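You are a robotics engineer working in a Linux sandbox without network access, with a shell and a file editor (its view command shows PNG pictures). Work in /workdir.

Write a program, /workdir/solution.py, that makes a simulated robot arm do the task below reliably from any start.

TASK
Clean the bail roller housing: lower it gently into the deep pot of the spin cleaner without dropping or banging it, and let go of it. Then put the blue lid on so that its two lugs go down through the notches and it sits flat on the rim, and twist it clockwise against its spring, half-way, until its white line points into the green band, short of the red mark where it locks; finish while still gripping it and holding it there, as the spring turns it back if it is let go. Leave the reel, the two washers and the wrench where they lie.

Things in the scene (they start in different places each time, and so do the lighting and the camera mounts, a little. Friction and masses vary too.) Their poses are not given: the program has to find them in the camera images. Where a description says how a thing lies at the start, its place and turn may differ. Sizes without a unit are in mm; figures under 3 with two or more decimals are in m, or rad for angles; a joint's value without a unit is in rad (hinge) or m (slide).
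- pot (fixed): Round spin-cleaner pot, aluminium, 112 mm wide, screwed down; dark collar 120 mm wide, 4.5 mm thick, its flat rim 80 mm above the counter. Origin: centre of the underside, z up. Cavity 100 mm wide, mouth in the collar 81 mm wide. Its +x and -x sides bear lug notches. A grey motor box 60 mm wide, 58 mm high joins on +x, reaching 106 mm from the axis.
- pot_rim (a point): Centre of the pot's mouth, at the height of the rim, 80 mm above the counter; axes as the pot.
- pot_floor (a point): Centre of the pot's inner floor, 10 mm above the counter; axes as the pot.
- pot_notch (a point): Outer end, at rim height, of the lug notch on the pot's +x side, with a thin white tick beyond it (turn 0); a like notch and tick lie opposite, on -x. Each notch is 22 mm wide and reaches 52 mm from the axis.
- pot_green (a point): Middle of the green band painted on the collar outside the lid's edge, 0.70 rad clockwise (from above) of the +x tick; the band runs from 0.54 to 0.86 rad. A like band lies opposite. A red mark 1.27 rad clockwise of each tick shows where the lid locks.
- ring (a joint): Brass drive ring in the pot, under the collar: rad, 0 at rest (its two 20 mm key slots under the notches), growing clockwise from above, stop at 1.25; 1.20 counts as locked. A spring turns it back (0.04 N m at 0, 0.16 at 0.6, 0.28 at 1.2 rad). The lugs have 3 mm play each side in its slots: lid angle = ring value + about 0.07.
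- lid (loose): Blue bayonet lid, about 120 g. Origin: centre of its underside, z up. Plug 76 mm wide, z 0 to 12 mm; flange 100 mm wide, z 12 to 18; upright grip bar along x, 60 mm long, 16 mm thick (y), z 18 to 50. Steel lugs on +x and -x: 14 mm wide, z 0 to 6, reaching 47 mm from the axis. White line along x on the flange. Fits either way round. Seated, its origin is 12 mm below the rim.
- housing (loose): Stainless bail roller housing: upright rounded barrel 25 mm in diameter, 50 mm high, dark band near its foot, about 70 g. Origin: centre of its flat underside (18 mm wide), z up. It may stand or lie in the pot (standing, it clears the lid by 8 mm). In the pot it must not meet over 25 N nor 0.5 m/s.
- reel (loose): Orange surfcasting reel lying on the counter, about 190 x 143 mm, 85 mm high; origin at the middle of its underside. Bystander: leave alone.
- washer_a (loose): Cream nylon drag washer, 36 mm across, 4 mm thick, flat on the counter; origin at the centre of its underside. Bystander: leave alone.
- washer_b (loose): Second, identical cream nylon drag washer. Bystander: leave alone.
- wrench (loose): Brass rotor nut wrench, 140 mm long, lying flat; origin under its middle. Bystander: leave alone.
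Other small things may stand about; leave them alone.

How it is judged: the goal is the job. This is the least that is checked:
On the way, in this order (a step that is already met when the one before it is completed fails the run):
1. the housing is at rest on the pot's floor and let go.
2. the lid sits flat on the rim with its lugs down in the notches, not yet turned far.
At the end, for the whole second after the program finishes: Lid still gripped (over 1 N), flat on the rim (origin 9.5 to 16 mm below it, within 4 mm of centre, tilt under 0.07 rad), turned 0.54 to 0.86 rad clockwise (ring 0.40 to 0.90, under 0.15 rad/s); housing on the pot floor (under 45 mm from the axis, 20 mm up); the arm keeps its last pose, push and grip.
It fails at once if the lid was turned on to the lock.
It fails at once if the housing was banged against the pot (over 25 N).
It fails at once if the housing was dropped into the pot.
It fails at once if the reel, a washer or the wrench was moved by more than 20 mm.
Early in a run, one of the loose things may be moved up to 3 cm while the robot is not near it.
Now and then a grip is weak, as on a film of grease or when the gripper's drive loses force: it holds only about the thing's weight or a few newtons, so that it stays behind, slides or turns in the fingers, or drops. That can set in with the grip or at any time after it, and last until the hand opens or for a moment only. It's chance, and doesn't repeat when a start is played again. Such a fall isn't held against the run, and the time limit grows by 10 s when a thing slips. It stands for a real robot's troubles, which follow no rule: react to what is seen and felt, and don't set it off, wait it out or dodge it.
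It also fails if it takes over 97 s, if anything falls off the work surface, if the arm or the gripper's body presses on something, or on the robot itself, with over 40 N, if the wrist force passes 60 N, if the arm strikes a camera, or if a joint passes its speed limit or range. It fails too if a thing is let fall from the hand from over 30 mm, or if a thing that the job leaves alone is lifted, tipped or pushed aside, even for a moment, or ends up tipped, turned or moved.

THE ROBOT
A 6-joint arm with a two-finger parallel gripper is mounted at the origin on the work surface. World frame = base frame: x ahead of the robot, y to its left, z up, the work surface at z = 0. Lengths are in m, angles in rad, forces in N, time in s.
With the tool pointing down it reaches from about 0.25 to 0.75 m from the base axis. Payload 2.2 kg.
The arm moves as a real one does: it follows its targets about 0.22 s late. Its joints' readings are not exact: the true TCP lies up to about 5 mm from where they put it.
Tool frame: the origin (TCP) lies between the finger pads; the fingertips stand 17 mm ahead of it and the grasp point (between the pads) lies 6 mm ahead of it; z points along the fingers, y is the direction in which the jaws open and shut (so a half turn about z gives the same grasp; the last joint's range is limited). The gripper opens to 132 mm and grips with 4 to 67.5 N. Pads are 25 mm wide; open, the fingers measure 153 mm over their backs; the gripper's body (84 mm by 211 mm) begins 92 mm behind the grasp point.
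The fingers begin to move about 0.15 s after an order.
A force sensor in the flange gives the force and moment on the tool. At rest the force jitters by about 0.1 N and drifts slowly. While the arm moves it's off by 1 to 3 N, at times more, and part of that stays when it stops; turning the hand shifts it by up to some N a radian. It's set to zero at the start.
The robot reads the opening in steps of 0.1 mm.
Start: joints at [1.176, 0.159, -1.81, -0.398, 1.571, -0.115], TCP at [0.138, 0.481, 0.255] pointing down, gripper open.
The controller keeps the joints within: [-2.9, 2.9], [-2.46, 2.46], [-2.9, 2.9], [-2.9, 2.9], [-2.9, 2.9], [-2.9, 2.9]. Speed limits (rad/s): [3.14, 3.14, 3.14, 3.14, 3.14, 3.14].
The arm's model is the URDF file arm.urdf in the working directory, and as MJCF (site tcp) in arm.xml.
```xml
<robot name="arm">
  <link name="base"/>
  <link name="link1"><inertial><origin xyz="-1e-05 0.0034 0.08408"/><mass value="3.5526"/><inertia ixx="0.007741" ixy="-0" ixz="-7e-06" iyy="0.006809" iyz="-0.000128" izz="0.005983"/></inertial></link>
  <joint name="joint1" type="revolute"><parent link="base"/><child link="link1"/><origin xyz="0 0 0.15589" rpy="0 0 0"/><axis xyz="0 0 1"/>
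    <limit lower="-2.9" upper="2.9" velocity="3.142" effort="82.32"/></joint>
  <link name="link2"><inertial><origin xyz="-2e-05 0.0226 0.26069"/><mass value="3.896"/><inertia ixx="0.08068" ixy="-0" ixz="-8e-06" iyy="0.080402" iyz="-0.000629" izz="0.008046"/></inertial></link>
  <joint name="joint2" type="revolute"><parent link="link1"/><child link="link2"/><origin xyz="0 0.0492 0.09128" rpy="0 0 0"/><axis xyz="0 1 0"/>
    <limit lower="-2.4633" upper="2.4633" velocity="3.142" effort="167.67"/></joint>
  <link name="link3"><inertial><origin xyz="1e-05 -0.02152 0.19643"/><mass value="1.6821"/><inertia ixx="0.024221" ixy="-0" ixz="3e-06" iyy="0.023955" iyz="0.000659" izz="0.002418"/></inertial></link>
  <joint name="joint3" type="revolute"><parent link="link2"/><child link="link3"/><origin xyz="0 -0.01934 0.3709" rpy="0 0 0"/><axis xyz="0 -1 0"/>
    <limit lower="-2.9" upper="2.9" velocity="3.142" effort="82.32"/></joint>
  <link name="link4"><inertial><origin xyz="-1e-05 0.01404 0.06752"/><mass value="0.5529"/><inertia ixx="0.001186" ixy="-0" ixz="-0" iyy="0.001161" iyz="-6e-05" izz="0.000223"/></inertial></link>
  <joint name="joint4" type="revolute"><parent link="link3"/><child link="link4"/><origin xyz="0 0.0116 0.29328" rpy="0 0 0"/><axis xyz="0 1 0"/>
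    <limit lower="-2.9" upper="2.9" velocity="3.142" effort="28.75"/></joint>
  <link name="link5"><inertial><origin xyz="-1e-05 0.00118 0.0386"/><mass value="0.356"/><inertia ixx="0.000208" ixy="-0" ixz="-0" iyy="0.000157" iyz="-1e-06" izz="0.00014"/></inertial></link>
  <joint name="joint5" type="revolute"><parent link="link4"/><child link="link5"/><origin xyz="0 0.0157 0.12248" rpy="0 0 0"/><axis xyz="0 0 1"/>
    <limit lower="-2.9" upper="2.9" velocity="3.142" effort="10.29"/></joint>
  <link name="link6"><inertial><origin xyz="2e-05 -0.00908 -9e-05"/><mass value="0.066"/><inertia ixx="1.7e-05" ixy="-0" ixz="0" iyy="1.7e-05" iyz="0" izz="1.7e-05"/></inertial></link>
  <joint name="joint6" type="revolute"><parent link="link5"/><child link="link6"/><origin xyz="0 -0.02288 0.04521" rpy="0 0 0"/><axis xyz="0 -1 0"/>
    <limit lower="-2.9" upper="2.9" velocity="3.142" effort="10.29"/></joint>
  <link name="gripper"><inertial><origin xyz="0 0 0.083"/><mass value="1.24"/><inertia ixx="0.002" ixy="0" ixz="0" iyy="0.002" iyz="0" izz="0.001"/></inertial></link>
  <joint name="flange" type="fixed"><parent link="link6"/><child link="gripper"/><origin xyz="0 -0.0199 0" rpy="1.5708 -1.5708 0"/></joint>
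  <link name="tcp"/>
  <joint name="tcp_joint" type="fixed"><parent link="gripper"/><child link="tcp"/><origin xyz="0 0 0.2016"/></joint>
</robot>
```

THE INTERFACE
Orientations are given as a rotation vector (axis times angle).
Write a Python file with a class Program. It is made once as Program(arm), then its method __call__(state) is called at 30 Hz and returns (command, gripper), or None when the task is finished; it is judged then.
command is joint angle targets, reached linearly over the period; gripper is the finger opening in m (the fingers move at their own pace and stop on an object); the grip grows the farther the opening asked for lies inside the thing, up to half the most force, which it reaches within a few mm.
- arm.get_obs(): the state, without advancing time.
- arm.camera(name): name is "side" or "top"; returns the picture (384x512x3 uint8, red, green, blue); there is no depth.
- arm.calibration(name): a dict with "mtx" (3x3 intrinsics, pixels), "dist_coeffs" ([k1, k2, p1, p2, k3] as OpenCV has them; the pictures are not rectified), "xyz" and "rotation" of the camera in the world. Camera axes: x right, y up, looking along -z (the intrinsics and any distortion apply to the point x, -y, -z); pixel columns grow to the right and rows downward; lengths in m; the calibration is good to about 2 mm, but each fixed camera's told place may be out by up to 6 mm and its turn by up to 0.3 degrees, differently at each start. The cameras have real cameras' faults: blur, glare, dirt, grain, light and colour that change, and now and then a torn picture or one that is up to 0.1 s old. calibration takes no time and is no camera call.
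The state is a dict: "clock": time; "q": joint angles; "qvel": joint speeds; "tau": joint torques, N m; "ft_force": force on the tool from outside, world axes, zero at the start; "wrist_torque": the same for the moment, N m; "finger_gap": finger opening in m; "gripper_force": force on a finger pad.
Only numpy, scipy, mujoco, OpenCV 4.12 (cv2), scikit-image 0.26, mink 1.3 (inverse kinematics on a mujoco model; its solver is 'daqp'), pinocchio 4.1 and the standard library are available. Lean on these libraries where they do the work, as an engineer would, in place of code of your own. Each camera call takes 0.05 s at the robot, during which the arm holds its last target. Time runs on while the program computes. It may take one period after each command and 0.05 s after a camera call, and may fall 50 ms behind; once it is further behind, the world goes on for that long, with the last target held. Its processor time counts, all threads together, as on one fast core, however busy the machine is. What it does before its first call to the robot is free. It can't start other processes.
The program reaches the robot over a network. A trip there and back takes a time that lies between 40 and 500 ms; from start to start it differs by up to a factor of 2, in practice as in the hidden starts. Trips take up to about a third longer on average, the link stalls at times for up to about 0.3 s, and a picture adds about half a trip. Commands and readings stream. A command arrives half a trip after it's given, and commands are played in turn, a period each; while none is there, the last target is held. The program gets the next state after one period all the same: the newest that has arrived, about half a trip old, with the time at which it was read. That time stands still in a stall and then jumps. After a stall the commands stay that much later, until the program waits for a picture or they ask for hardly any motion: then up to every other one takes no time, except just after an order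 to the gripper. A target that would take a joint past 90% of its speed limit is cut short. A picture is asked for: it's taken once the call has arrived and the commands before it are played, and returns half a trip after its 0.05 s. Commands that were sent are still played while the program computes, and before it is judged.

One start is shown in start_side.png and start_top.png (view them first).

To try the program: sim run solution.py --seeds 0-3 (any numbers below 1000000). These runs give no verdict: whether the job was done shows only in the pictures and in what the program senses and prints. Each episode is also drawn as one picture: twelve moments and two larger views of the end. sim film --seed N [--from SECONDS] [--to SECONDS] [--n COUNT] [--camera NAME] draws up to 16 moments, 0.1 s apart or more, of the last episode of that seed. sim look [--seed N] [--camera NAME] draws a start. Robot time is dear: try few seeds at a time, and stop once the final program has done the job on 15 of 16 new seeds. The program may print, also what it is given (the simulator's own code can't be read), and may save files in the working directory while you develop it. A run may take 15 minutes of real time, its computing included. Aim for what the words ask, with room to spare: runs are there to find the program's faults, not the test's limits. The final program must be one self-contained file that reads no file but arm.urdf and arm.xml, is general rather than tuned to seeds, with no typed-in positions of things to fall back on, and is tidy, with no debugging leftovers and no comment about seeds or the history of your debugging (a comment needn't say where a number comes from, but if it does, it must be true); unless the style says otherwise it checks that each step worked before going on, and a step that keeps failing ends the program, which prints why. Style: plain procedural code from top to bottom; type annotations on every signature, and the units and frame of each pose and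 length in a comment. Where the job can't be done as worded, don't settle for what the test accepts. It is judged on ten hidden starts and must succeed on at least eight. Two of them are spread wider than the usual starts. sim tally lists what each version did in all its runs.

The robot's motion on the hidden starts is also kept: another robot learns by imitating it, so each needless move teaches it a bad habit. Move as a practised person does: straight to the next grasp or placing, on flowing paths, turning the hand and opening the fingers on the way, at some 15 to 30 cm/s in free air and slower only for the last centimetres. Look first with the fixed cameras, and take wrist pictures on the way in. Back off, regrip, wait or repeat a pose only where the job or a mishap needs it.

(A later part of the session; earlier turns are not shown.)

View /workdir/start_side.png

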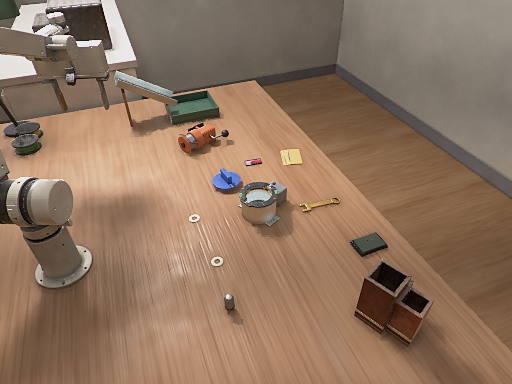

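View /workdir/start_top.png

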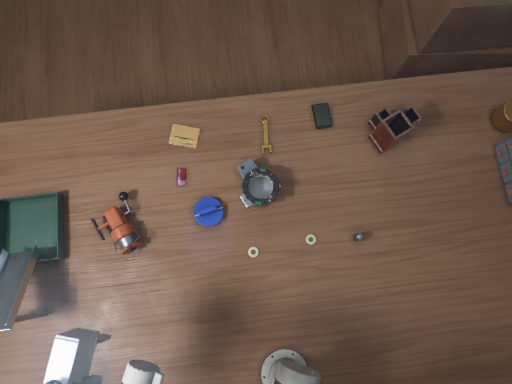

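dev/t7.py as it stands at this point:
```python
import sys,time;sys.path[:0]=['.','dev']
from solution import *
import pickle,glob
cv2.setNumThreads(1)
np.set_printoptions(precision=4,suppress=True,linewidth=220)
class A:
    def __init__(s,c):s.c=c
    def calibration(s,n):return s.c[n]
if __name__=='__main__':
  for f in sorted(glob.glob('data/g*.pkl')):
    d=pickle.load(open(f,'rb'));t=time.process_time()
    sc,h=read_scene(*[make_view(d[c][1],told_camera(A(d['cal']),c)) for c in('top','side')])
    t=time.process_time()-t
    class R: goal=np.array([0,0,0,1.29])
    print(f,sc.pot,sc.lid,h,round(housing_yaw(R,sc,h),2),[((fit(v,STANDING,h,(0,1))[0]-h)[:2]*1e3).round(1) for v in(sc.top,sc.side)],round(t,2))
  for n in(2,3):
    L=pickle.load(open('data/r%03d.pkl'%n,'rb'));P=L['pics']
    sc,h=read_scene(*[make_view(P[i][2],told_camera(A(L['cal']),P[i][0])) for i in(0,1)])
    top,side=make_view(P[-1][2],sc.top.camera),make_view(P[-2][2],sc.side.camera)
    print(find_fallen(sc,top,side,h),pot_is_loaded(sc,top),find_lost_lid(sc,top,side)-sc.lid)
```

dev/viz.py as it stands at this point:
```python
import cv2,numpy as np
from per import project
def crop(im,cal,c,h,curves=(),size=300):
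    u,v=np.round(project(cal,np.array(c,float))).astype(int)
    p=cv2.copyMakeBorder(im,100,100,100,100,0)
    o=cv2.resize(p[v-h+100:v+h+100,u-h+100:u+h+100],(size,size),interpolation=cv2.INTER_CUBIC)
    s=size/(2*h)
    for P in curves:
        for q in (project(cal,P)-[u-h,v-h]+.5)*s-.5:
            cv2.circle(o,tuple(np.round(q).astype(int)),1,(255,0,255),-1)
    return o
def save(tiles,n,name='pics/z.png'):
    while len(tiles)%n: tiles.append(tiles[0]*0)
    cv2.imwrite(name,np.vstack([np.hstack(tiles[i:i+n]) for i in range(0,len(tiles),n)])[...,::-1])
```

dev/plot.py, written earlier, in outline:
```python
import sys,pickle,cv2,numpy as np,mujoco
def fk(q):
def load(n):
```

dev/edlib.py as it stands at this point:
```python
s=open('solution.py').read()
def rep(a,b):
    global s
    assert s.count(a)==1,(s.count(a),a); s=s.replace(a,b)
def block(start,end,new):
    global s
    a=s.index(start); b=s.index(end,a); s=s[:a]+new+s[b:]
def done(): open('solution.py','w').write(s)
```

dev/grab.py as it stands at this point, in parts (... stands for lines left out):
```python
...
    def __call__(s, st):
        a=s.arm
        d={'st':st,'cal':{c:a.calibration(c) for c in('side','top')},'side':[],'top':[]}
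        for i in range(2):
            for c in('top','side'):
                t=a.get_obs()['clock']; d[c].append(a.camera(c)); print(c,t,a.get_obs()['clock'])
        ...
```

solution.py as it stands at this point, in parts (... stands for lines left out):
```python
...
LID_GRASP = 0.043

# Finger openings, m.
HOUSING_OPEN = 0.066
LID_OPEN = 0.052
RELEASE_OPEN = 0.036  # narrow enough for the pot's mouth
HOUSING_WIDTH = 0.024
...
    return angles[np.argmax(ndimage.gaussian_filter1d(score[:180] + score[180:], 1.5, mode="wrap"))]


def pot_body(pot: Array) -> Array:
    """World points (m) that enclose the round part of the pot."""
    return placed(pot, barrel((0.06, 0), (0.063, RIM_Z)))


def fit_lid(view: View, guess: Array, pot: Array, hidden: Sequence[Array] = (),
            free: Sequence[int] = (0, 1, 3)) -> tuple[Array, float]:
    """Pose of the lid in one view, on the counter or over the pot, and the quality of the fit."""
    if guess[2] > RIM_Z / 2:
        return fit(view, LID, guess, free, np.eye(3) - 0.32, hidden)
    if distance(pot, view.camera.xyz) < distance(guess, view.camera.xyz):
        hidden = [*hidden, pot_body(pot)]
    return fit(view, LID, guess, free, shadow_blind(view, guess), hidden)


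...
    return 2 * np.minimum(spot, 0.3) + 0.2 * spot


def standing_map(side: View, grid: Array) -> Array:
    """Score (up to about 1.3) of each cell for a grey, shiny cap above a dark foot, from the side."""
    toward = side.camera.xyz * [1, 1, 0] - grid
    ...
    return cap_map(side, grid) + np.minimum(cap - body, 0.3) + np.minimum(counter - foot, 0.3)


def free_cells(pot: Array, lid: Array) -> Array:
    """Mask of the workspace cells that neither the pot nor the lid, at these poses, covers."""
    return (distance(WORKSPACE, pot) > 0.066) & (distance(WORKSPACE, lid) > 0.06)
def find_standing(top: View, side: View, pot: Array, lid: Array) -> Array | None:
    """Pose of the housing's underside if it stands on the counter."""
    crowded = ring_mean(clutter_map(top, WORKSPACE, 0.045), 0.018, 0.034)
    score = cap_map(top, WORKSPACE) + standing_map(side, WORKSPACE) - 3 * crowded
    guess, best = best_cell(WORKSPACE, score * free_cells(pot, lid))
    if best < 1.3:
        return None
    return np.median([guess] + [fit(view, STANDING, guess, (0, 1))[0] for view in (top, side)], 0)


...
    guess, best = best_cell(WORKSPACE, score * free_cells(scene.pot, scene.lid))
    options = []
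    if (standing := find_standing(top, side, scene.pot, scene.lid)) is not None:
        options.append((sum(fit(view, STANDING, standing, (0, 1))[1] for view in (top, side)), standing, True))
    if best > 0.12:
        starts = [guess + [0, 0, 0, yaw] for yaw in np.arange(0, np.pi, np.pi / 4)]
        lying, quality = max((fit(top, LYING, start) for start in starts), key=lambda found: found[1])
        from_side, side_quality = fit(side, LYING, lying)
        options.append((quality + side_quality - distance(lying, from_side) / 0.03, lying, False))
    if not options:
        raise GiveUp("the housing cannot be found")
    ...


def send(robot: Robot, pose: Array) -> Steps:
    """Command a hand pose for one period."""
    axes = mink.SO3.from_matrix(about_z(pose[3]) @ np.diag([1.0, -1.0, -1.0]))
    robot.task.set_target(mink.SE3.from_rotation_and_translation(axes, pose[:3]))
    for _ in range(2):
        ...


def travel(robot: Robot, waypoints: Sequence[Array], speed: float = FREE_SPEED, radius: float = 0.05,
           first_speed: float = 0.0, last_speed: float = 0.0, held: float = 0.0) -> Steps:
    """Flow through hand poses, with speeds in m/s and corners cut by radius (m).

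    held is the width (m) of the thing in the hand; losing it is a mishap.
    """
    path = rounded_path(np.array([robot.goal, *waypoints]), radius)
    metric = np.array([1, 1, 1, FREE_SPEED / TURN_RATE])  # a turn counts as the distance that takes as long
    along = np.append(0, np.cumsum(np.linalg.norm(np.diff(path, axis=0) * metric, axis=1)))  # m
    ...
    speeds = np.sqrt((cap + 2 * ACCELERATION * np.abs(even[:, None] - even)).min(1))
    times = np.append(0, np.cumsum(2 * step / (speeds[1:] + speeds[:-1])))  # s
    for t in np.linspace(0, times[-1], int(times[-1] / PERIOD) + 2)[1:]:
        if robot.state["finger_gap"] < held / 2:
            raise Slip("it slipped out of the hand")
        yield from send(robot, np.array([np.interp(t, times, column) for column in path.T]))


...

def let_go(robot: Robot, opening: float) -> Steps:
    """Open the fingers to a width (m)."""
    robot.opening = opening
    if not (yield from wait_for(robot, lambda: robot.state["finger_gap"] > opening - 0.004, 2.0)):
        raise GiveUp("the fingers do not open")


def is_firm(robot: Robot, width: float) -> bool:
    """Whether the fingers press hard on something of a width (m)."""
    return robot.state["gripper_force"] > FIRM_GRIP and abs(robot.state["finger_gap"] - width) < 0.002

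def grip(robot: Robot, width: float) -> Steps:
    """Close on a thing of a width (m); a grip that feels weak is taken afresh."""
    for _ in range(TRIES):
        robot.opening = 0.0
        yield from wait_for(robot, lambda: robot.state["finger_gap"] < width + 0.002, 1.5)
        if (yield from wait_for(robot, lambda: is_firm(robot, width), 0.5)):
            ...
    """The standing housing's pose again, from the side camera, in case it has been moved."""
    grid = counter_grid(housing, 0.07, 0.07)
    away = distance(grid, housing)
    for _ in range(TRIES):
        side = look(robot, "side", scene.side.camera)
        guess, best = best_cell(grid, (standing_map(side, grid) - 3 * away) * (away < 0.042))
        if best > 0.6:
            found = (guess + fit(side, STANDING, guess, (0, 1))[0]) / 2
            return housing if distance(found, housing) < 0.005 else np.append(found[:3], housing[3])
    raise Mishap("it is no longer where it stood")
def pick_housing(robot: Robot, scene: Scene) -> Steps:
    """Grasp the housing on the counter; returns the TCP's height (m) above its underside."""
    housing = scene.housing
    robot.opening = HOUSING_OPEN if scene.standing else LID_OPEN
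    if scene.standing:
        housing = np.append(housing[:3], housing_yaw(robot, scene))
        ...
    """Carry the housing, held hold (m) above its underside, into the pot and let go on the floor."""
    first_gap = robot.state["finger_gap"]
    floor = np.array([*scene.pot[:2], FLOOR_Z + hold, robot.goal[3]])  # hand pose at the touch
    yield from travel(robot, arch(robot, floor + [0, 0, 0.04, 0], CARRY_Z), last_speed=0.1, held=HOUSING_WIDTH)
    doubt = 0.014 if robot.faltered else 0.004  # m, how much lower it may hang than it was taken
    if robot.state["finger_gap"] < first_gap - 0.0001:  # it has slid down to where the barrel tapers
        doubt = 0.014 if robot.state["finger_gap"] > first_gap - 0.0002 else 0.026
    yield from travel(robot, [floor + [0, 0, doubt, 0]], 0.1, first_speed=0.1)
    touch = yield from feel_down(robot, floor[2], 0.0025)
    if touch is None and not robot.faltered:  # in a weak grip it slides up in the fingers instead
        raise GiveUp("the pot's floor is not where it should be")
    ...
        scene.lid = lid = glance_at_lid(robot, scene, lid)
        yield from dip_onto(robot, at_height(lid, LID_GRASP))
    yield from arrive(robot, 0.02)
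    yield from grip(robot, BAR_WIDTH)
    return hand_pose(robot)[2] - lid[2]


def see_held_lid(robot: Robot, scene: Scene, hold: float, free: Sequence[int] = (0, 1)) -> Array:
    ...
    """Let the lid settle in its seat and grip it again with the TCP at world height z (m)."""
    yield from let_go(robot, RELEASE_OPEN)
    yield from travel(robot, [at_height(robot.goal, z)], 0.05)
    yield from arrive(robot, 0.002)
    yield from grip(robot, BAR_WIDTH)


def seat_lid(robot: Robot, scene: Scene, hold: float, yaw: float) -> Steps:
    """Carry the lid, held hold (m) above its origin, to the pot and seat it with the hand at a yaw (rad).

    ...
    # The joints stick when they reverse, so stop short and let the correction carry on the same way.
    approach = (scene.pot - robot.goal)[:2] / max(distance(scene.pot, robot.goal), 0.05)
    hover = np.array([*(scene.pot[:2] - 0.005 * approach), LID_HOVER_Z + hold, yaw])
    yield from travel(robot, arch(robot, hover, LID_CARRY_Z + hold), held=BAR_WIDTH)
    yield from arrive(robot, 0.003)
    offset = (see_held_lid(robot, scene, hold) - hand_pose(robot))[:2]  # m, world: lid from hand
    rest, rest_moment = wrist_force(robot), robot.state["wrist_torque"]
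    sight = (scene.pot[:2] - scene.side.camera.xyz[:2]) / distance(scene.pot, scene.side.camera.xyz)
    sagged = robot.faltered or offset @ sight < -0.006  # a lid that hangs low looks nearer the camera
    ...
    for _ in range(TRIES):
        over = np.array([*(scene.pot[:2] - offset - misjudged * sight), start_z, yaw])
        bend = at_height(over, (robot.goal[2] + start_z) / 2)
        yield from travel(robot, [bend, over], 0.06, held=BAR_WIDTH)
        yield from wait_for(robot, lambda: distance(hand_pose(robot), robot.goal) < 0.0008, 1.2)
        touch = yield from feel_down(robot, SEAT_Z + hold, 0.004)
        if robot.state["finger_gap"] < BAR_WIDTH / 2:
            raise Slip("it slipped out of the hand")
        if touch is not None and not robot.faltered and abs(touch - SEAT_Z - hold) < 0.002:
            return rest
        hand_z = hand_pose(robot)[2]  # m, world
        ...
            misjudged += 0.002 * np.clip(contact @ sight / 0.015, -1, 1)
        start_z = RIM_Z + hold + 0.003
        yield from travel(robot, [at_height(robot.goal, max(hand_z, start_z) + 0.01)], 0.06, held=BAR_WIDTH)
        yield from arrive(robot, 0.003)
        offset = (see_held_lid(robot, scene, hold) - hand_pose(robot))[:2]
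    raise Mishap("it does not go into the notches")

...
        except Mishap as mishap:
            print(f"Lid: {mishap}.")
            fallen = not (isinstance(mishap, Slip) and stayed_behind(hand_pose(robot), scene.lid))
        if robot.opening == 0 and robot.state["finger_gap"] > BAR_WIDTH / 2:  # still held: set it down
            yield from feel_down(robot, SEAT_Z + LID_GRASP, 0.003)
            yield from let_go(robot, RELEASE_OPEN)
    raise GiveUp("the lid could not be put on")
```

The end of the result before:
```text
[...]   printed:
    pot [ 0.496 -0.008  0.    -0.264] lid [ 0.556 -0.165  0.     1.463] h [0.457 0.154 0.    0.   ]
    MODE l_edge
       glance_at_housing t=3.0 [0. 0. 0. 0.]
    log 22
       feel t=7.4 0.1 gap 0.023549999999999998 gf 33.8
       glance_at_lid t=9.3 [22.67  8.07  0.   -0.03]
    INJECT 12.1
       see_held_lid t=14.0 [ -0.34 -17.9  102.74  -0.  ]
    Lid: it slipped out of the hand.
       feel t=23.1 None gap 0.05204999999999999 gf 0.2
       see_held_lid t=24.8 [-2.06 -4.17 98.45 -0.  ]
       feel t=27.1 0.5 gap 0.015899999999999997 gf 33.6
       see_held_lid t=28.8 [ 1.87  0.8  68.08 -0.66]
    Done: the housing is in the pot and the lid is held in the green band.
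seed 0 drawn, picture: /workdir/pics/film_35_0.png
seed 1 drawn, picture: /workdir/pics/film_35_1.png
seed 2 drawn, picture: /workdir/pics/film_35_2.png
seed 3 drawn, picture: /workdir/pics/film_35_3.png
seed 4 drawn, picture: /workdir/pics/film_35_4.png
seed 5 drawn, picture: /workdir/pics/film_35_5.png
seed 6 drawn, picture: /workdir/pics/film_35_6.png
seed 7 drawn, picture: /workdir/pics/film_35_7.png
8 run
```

```bash
cd /workdir; cat > dev/t10.py <<'E'
import sys;sys.path[:0]=['.','dev']
from t7 import *
from viz import save
from plot import load
T=[]
def crop(im,cam,p,h):
    u,w=np.round(project(cam,p)).astype(int);im=cv2.copyMakeBorder(im,99,99,99,99,0);return cv2.resize(im[w-h+99:w+h+99,u-h+99:u+h+99],(300,300),interpolation=cv2.INTER_CUBIC)
for n in map(int,sys.argv[1:]):
    L,D=load(n);cams=[Camera(*c) for c in L['scene']['cams']];r=[]
    for c,st,im in L['pics'][3:9]: r.append(crop(im,cams[c=='side'],L['scene']['pot'][:3]+[0,0,.06],65))
    T+=r+[r[0]*0]*(6-len(r))
save(T,6)
E
python dev/t10.py 15 17 21 16 22 18
```

View /workdir/pics/z.png

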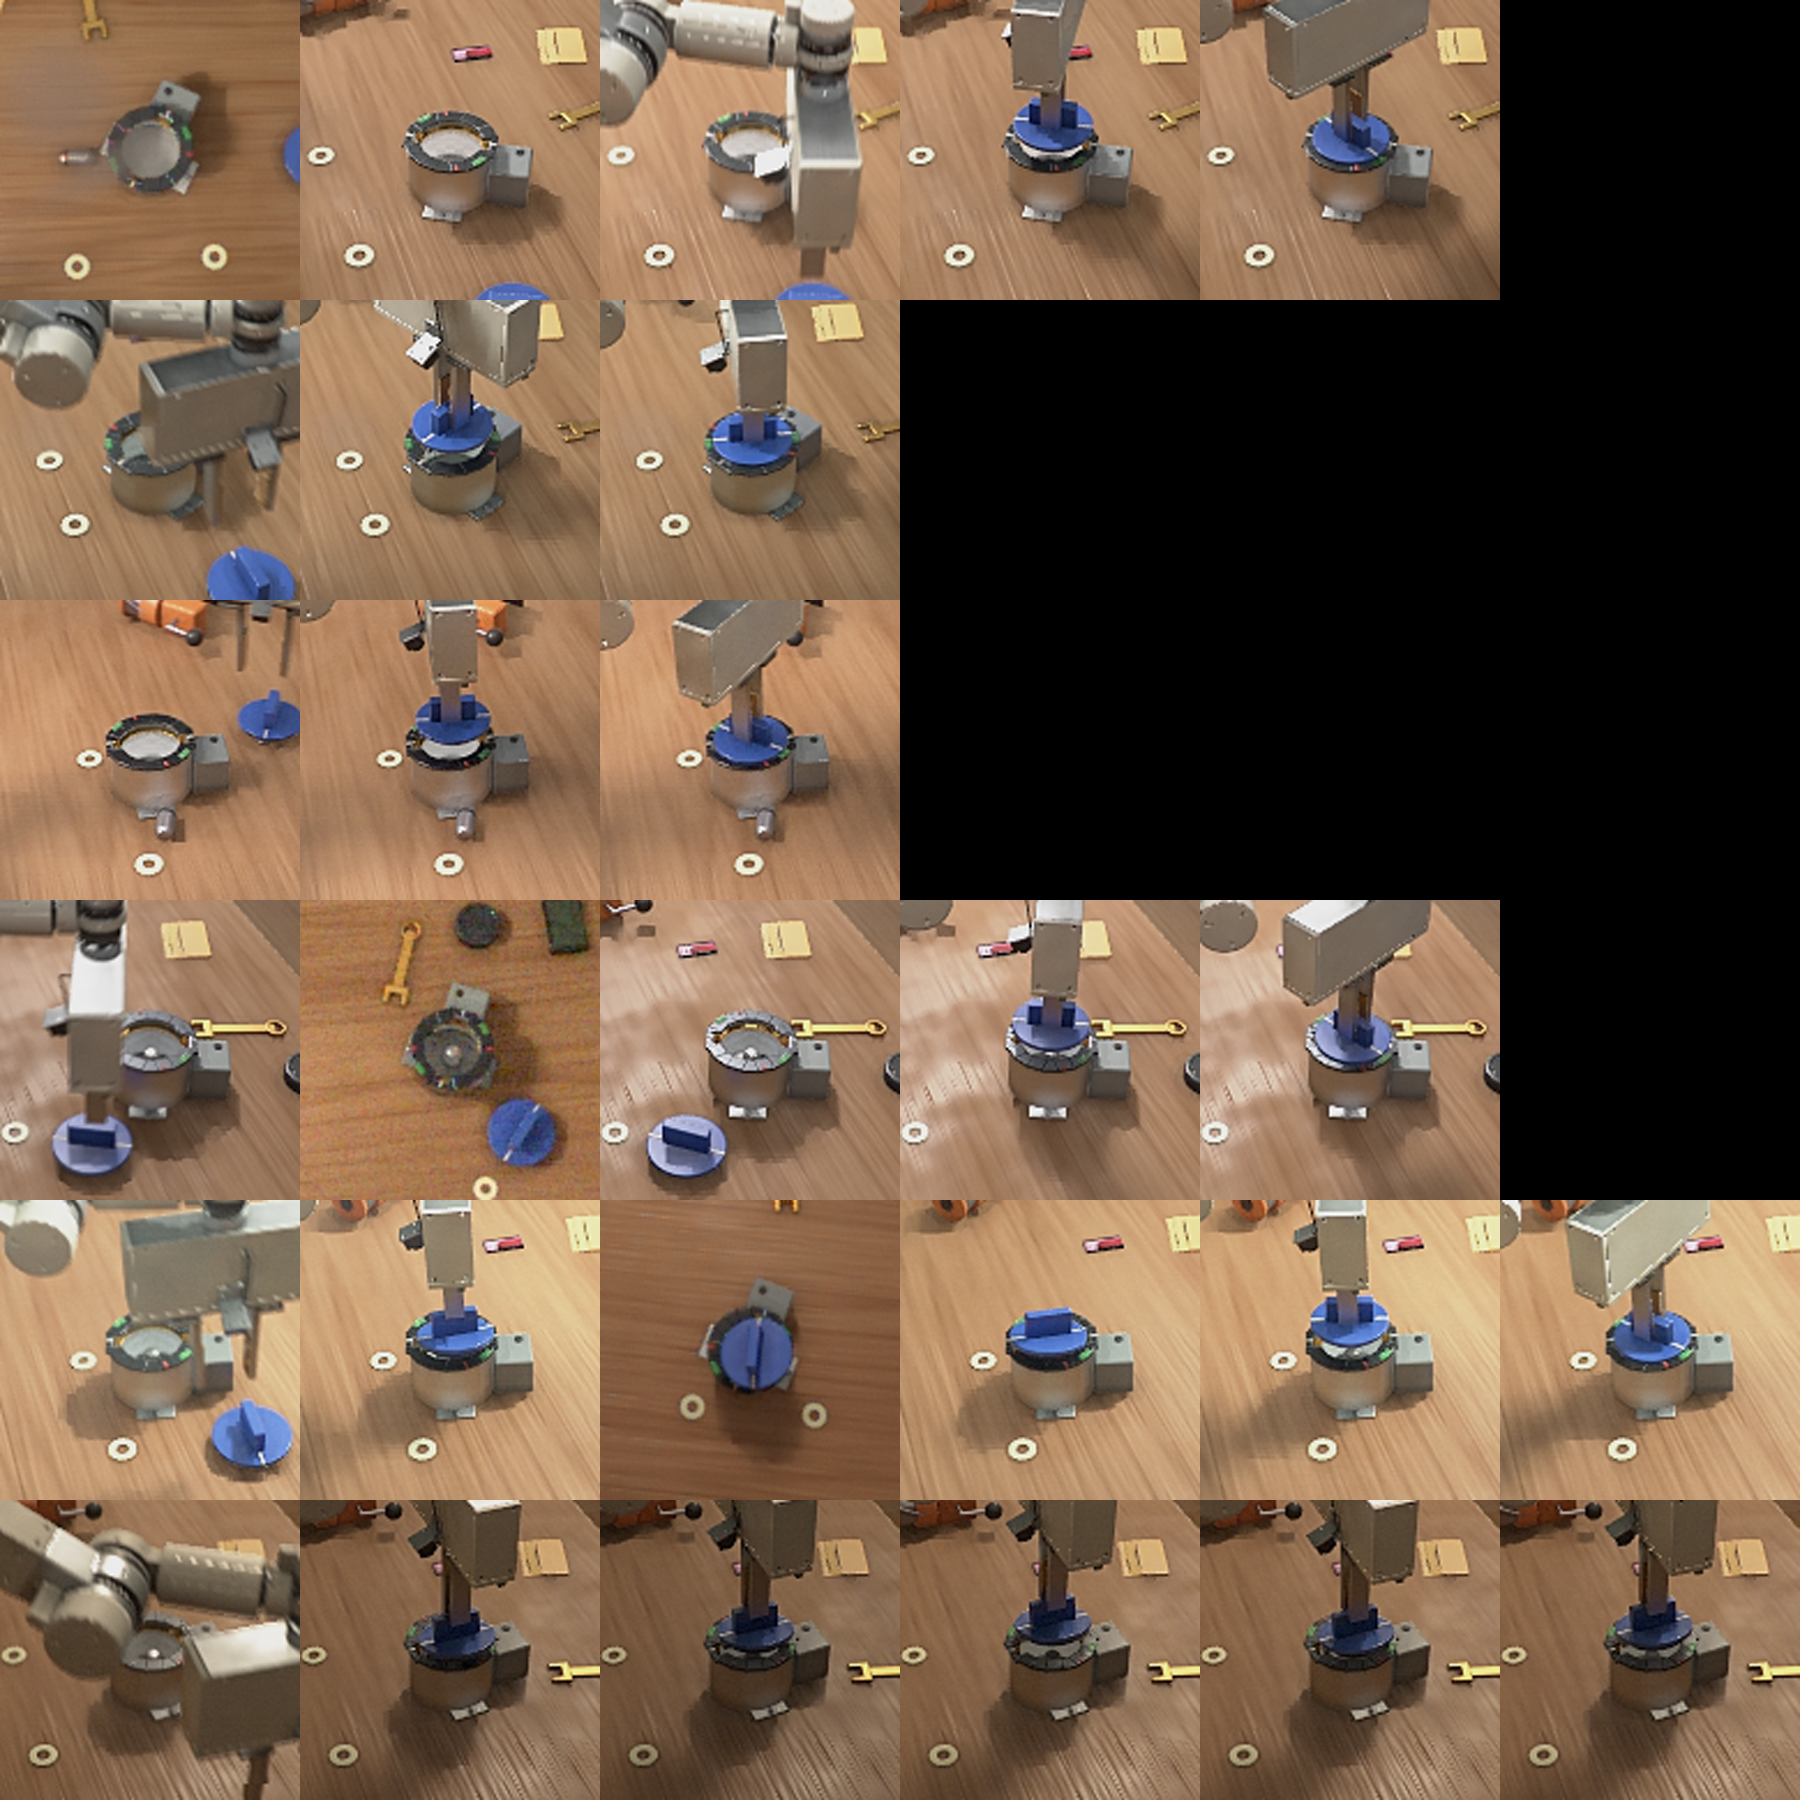

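```bash
cd /workdir; cat > dev/ed3.py <<'E'
import edlib
from edlib import *
edlib.s=edlib.s.replace(", held=BAR_WIDTH)",")").replace(", held=HOUSING_WIDTH)",")").replace("faltered","shaky")
rep('''    shaky: bool = False  # whether the grip has been weak at any time since it was taken
''','''    held: float = 0.0  # m, width of the thing in the hand
    shaky: bool = False  # whether that thing may sit differently in the fingers than planned
''')
rep('''    """Command a hand pose for one period."""
''','''    """Command a hand pose for one period, watching the grip on whatever is held."""
    if robot.held:
        robot.shaky |= not is_firm(robot, robot.held)
        if robot.state["finger_gap"] < robot.held / 2:
            robot.held = 0.0
            raise Slip("it slipped out of the hand")
''')
rep('''        self.robot.shaky |= state["gripper_force"] < FIRM_GRIP
''','')
a=edlib.s.index("def is_firm(");b=edlib.s.index("def grip(");f=edlib.s[a:b];rep(f,"");rep("def look(",f+"def look(")
block("           first_speed: float = 0.0, last_speed","    path = rounded_path(np",'''           first_speed: float = 0.0, last_speed: float = 0.0) -> Steps:
    """Flow through hand poses, with speeds in m/s and corners cut by radius (m)."""
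''')
rep('''        if robot.state["finger_gap"] < held / 2:
            raise Slip("it slipped out of the hand")
''','')
rep('''    robot.opening = opening
    if not''','''    robot.opening, robot.held = opening, 0.0
    if not''')
rep("            robot.shaky = False\n","            robot.held, robot.shaky = width, False\n")
block("    doubt = 0.014 if","    touch = yield from feel_down(robot, floor",'''    # The barrel tapers, so the gap narrows if it slides down; it may then meet the floor early.
    robot.shaky |= robot.state["finger_gap"] < first_gap - 0.0002
    yield from travel(robot, [floor + [0, 0, 0.026 if robot.shaky else 0.004, 0]], 0.1, first_speed=0.1)
''')
rep('''        if robot.state["finger_gap"] < BAR_WIDTH / 2:
            raise Slip("it slipped out of the hand")
''','')
rep('''        if robot.opening == 0 and robot.state["finger_gap"] > BAR_WIDTH / 2:  # still held: set it down
''','''        if robot.held:  # set it down on the pot
''')
rep('''    yield from grip(robot, BAR_WIDTH)
    return hand_pose''','''    yield from grip(robot, BAR_WIDTH)
    robot.shaky = lid[2] > RIM_Z / 2  # on the pot it may have lain tilted
    return hand_pose''')
rep('''    yield from arrive(robot, 0.003)
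    offset = (see_held_lid(robot, scene, hold) - hand_pose(robot))[:2]  # m, world: lid from hand
''','''    yield from arrive(robot, 0.002)
    offset = (see_held_lid(robot, scene, hold) - hand_pose(robot))[:2]  # m, world: lid from hand
    if np.linalg.norm(offset) > 0.016:
        raise Mishap("it hangs askew in the fingers")
''')
rep('''    for _ in range(TRIES):
        over =''','''    for _ in range(2 if sagged else TRIES):
        over =''')
rep("HOUSING_OPEN if scene.standing else LID_OPEN","STANDING_OPEN if scene.standing else LYING_OPEN")
rep("HOUSING_OPEN = 0.066\n","STANDING_OPEN = 0.066\nLYING_OPEN = 0.044\n")
block("def pot_body(","def fit_lid(",'''def pot_if_nearer(view: View, pot: Array, thing: Array) -> list[Array]:
    """World points (m) that enclose the pot, if its pose is nearer the camera than a thing's."""
    if distance(pot, view.camera.xyz) > distance(thing, view.camera.xyz):
        return []
    return [placed(pot, barrel((0.06, 0), (0.063, RIM_Z)))]


''')
rep('''    if distance(pot, view.camera.xyz) < distance(guess, view.camera.xyz):
        hidden = [*hidden, pot_body(pot)]
    return fit(view, LID, guess, free, shadow_blind(view, guess), hidden)''','''    return fit(view, LID, guess, free, shadow_blind(view, guess), [*hidden, *pot_if_nearer(view, pot, guess)])''')
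block("def standing_map(","def free_cells(",'''def standing_map(side: View, grid: Array, pot: Array) -> Array:
    """Score (up to about 1.3) of each cell for a grey, shiny cap above a dark foot, from the side.

    Where the pot, at its pose, hides the foot, the cap alone decides.
    """
    ray = side.camera.xyz - grid
    toward = ray * [1, 1, 0] / distance(grid, side.camera.xyz)[..., None]
    cap, body, foot, counter = (
        cv2.GaussianBlur(sample(side, grid + toward * ahead, z)[..., LIGHT], (0, 0), 1.2)
        for ahead, z in ((0, 0.047), (0.012, 0.022), (0.012, 0.005), (0.024, 0)))  # m
    hidden = distance(grid + toward * 0.024 + ray * RIM_Z / side.camera.xyz[2], pot) < 0.064
    shading = np.minimum(cap - body, 0.3) + np.minimum(counter - foot, 0.3)
    return cap_map(side, grid) + np.where(hidden, 0.45, shading)


def fit_standing(view: View, guess: Array, pot: Array) -> tuple[Array, float]:
    """Pose of the standing housing in one view, and the quality of the fit."""
    return fit(view, STANDING, guess, (0, 1), hidden=pot_if_nearer(view, pot, guess))


''')
rep("standing_map(side, WORKSPACE)","standing_map(side, WORKSPACE, pot)")
rep("standing_map(side, grid) - 3","standing_map(side, grid, scene.pot) - 3")
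rep("[fit(view, STANDING, guess, (0, 1))[0] for","[fit_standing(view, guess, pot)[0] for")
rep("fit(view, STANDING, standing, (0, 1))[1]","fit_standing(view, standing, scene.pot)[1]")
rep("fit(side, STANDING, guess, (0, 1))[0]) / 2","fit_standing(side, guess, scene.pot)[0]) / 2")
rep('''        from_side, side_quality = fit(side, LYING, lying)
        options.append((quality + side_quality - distance(lying, from_side) / 0.03, lying, False))''','''        _, side_quality = fit(side, LYING, lying, hidden=pot_if_nearer(side, scene.pot, lying))
        options.append((quality + side_quality, lying, False))''')
done()
E
PYTHONPATH=dev python dev/ed3.py
sed -i 's/for i in range(2)/for i in range(1)/; s/; print(c,t,a.get_obs().*//; s/n=len(glob.*/n="%03d"%int(d["cal"]["top"]["xyz"].sum()*1e9%1e7)/; s/g{n:02d}/h{n}/; /if n==0/d' dev/grab.py; sim run dev/grab.py --seeds 100-135 | tail -1
cat > dev/t11.py <<'E'
import sys;sys.path[:0]=['.','dev']
from t7 import *
from viz import save
np.set_printoptions(precision=3)
T=[]
for n,f in enumerate(sorted(glob.glob('data/h*.pkl'))):
    d=pickle.load(open(f,'rb'))
    try: sc=read_scene(*[make_view(d[c][0],told_camera(A(d['cal']),c)) for c in('top','side')])
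    except Mishap as e: print(n,f,'FAIL',e); continue
    class R: goal=np.array([0,0,0,1.29])
    s=(cap_map(sc.top,WORKSPACE)+standing_map(sc.side,WORKSPACE,sc.pot)-3*ring_mean(clutter_map(sc.top,WORKSPACE,.045),.018,.034))*free_cells(sc.pot,sc.lid)
    y=housing_yaw(R,sc)
    print(n,sc.pot[[0,1,3]],sc.lid[[0,1,3]],sc.housing[:2],'yaw %.2f score %.2f next %.2f'%(y,s.max(),s[distance(WORKSPACE,sc.housing)>.03].max()),'potq',np.array([fit(v,POT,sc.pot)[1] for v in(sc.top,sc.side)]),'lidq',np.array([fit_lid(v,sc.lid,sc.pot)[1] for v in(sc.top,sc.side)]))
    im=cv2.resize(d['top'][0],None,fx=1,fy=1)
    for p,z,L in((sc.pot,.08,.1),(sc.lid,.018,.07)):
        a,b=project(sc.top.camera,placed(p,np.array([[-L,0,z],[L,0,z]]))).round().astype(int);cv2.line(im,a,b,(255,0,255),1,16)
    cv2.polylines(im,[project(sc.top.camera,placed(np.r_[sc.housing[:3],y],box((-.042,.042),(-.105,.105),(.047,))[[0,1,3,2]])).round().astype(np.int32)],1,(0,255,255),1,16)
    cv2.putText(im,str(n),(90,100),0,.6,(255,255,255));T.append(im[80:290,85:445])
save(T,6)
E
OPENBLAS_NUM_THREADS=1 python dev/t11.py
```

View /workdir/pics/z.png

```text
36 run
0 [0.6   0.035 0.399] [0.605 0.21  2.063] [ 0.559 -0.281] yaw 1.09 score 1.87 next 1.45 potq [0.727 0.766] lidq [0.953 0.958]
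1 [ 0.439 -0.018 -0.083] [ 0.543 -0.322  0.327] [0.464 0.291] yaw 1.10 score 1.91 next 1.14 potq [0.796 0.91 ] lidq [0.94  0.986]
2 [ 0.455 -0.11   0.503] [0.506 0.129 0.496] [ 0.458 -0.242] yaw 1.27 score 1.94 next 1.47 potq [0.808 0.817] lidq [0.937 0.947]
3 [ 0.571 -0.026 -0.372] [0.404 0.155 1.335] [ 0.524 -0.215] yaw 1.20 score 1.84 next 1.03 potq [0.807 0.921] lidq [0.979 0.993]
4 [ 0.614 -0.073  0.156] [0.546 0.289 1.948] [ 0.405 -0.36 ] yaw 1.30 score 1.90 next 1.11 potq [0.821 0.897] lidq [0.959 0.989]
5 [ 0.646  0.16  -0.479] [0.382 0.339 2.213] [ 0.434 -0.329] yaw 1.28 score 1.88 next 1.36 potq [0.845 0.87 ] lidq [0.943 0.972]
6 [ 0.488 -0.014  0.444] [ 0.493 -0.319  2.746] [0.575 0.301] yaw 1.32 score 1.74 next 1.24 potq [0.762 0.803] lidq [0.975 0.947]
7 [ 0.634 -0.017 -0.458] [0.538 0.253 2.888] [ 0.551 -0.332] yaw 1.08 score 1.86 next 1.34 potq [0.75  0.885] lidq [0.967 0.986]
8 [ 0.507 -0.018  0.098] [ 0.628 -0.289  2.734] [0.479 0.28 ] yaw 1.12 score 1.88 next 1.26 potq [0.844 0.9  ] lidq [0.937 0.991]
9 [ 0.537 -0.129  0.145] [0.563 0.266 1.676] [ 0.551 -0.295] yaw 1.07 score 1.78 next 1.04 potq [0.882 0.853] lidq [0.956 0.989]
10 [ 0.515 -0.     0.003] [ 0.45  -0.24   2.274] [0.535 0.19 ] yaw 1.33 score 1.63 next 1.25 potq [0.639 0.845] lidq [0.952 0.94 ]
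11 [ 0.556 -0.089  0.072] [ 0.475 -0.272  1.897] [0.503 0.175] yaw 1.37 score 1.82 next 1.46 potq [0.788 0.741] lidq [0.976 0.962]
12 [ 0.477 -0.008  0.203] [0.415 0.138 1.871] [ 0.454 -0.206] yaw 1.31 score 1.46 next 1.16 potq [0.68  0.753] lidq [0.936 0.938]
13 [ 0.54   0.045 -0.164] [ 0.517 -0.253  1.106] [0.417 0.186] yaw 1.45 score 1.83 next 1.24 potq [0.668 0.913] lidq [0.945 0.963]
14 [ 0.659 -0.082  0.383] [ 0.581 -0.328  2.739] [0.665 0.169] yaw 1.81 score 1.79 next 0.99 potq [0.854 0.867] lidq [0.921 0.978]
15 [0.493 0.034 0.219] [ 0.419 -0.235  0.228] [0.632 0.202] yaw 1.26 score 1.90 next 1.15 potq [0.741 0.891] lidq [0.972 0.951]
16 [ 0.494  0.073 -0.318] [ 0.607 -0.2    2.713] [0.462 0.322] yaw 1.41 score 1.65 next 1.45 potq [0.801 0.835] lidq [0.955 0.938]
17 [ 0.467 -0.013 -0.309] [ 0.429 -0.186  1.267] [0.614 0.367] yaw 1.92 score 1.84 next 1.39 potq [0.773 0.92 ] lidq [0.939 0.925]
18 [ 0.552 -0.048 -0.358] [0.55  0.274 0.346] [ 0.624 -0.308] yaw 1.28 score 1.88 next 1.08 potq [0.777 0.869] lidq [0.982 0.99 ]
19 [ 0.546 -0.017  0.413] [0.605 0.241 2.713] [ 0.419 -0.23 ] yaw 1.34 score 1.79 next 1.34 potq [0.693 0.852] lidq [0.98  0.992]
20 [0.515 0.028 0.107] [ 0.479 -0.305  1.388] [0.424 0.235] yaw 1.44 score 1.82 next 1.30 potq [0.759 0.9  ] lidq [0.956 0.943]
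21 [ 0.503  0.077 -0.037] [0.612 0.294 0.691] [ 0.605 -0.227] yaw 1.07 score 1.90 next 1.29 potq [0.824 0.851] lidq [0.912 0.95 ]
22 [ 0.465 -0.095 -0.199] [ 0.494 -0.239  1.287] [0.491 0.32 ] yaw 1.41 score 1.90 next 1.02 potq [0.787 0.917] lidq [0.955 0.968]
23 [ 0.567 -0.154 -0.292] [0.674 0.208 0.708] [ 0.527 -0.262] yaw 1.14 score 1.74 next 1.09 potq [0.778 0.796] lidq [0.979 0.981]
24 [ 0.506  0.034 -0.351] [0.574 0.239 1.5  ] [ 0.616 -0.107] yaw 1.42 score 1.90 next 1.42 potq [0.826 0.917] lidq [0.973 0.981]
25 [ 0.652  0.006 -0.034] [0.569 0.259 1.223] [ 0.585 -0.184] yaw 1.11 score 1.87 next 1.18 potq [0.891 0.836] lidq [0.982 0.978]
26 [0.64  0.112 0.224] [0.624 0.34  1.319] [ 0.593 -0.146] yaw 1.17 score 1.83 next 1.13 potq [0.838 0.918] lidq [0.985 0.989]
27 [0.471 0.084 0.36 ] [0.506 0.307 0.415] [ 0.476 -0.335] yaw 1.19 score 1.90 next 1.27 potq [0.807 0.92 ] lidq [0.969 0.979]
28 [ 0.449  0.032 -0.299] [ 0.536 -0.25   2.271] [0.379 0.385] yaw 0.90 score 1.87 next 1.56 potq [0.663 0.806] lidq [0.968 0.965]
29 [ 0.532 -0.032 -0.096] [0.604 0.333 2.548] [ 0.587 -0.194] yaw 1.44 score 1.88 next 1.38 potq [0.69  0.863] lidq [0.928 0.915]
30 [ 0.494 -0.023  0.465] [0.488 0.147 2.301] [ 0.593 -0.235] yaw 1.08 score 1.53 next 0.90 potq [0.681 0.652] lidq [0.945 0.952]
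31 [ 0.5    0.063 -0.178] [0.412 0.299 1.602] [ 0.419 -0.104] yaw 1.70 score 1.90 next 1.13 potq [0.855 0.93 ] lidq [0.961 0.985]
32 [ 0.599 -0.078  0.305] [ 0.526 -0.275  1.508] [0.424 0.266] yaw 1.46 score 1.71 next 1.24 potq [0.639 0.848] lidq [0.902 0.938]
33 [0.658 0.093 0.071] [ 0.485 -0.202  3.038] [0.631 0.225] yaw 1.26 score 1.82 next 1.23 potq [0.671 0.813] lidq [0.952 0.935]
34 [ 0.531 -0.115  0.27 ] [0.592 0.165 0.951] [ 0.401 -0.261] yaw 1.65 score 1.68 next 1.06 potq [0.763 0.881] lidq [0.936 0.983]
35 [ 0.484 -0.034 -0.317] [ 0.647 -0.27   2.984] [0.53  0.217] yaw 1.36 score 1.67 next 1.06 potq [0.539 0.832] lidq [0.945 0.92 ]
```

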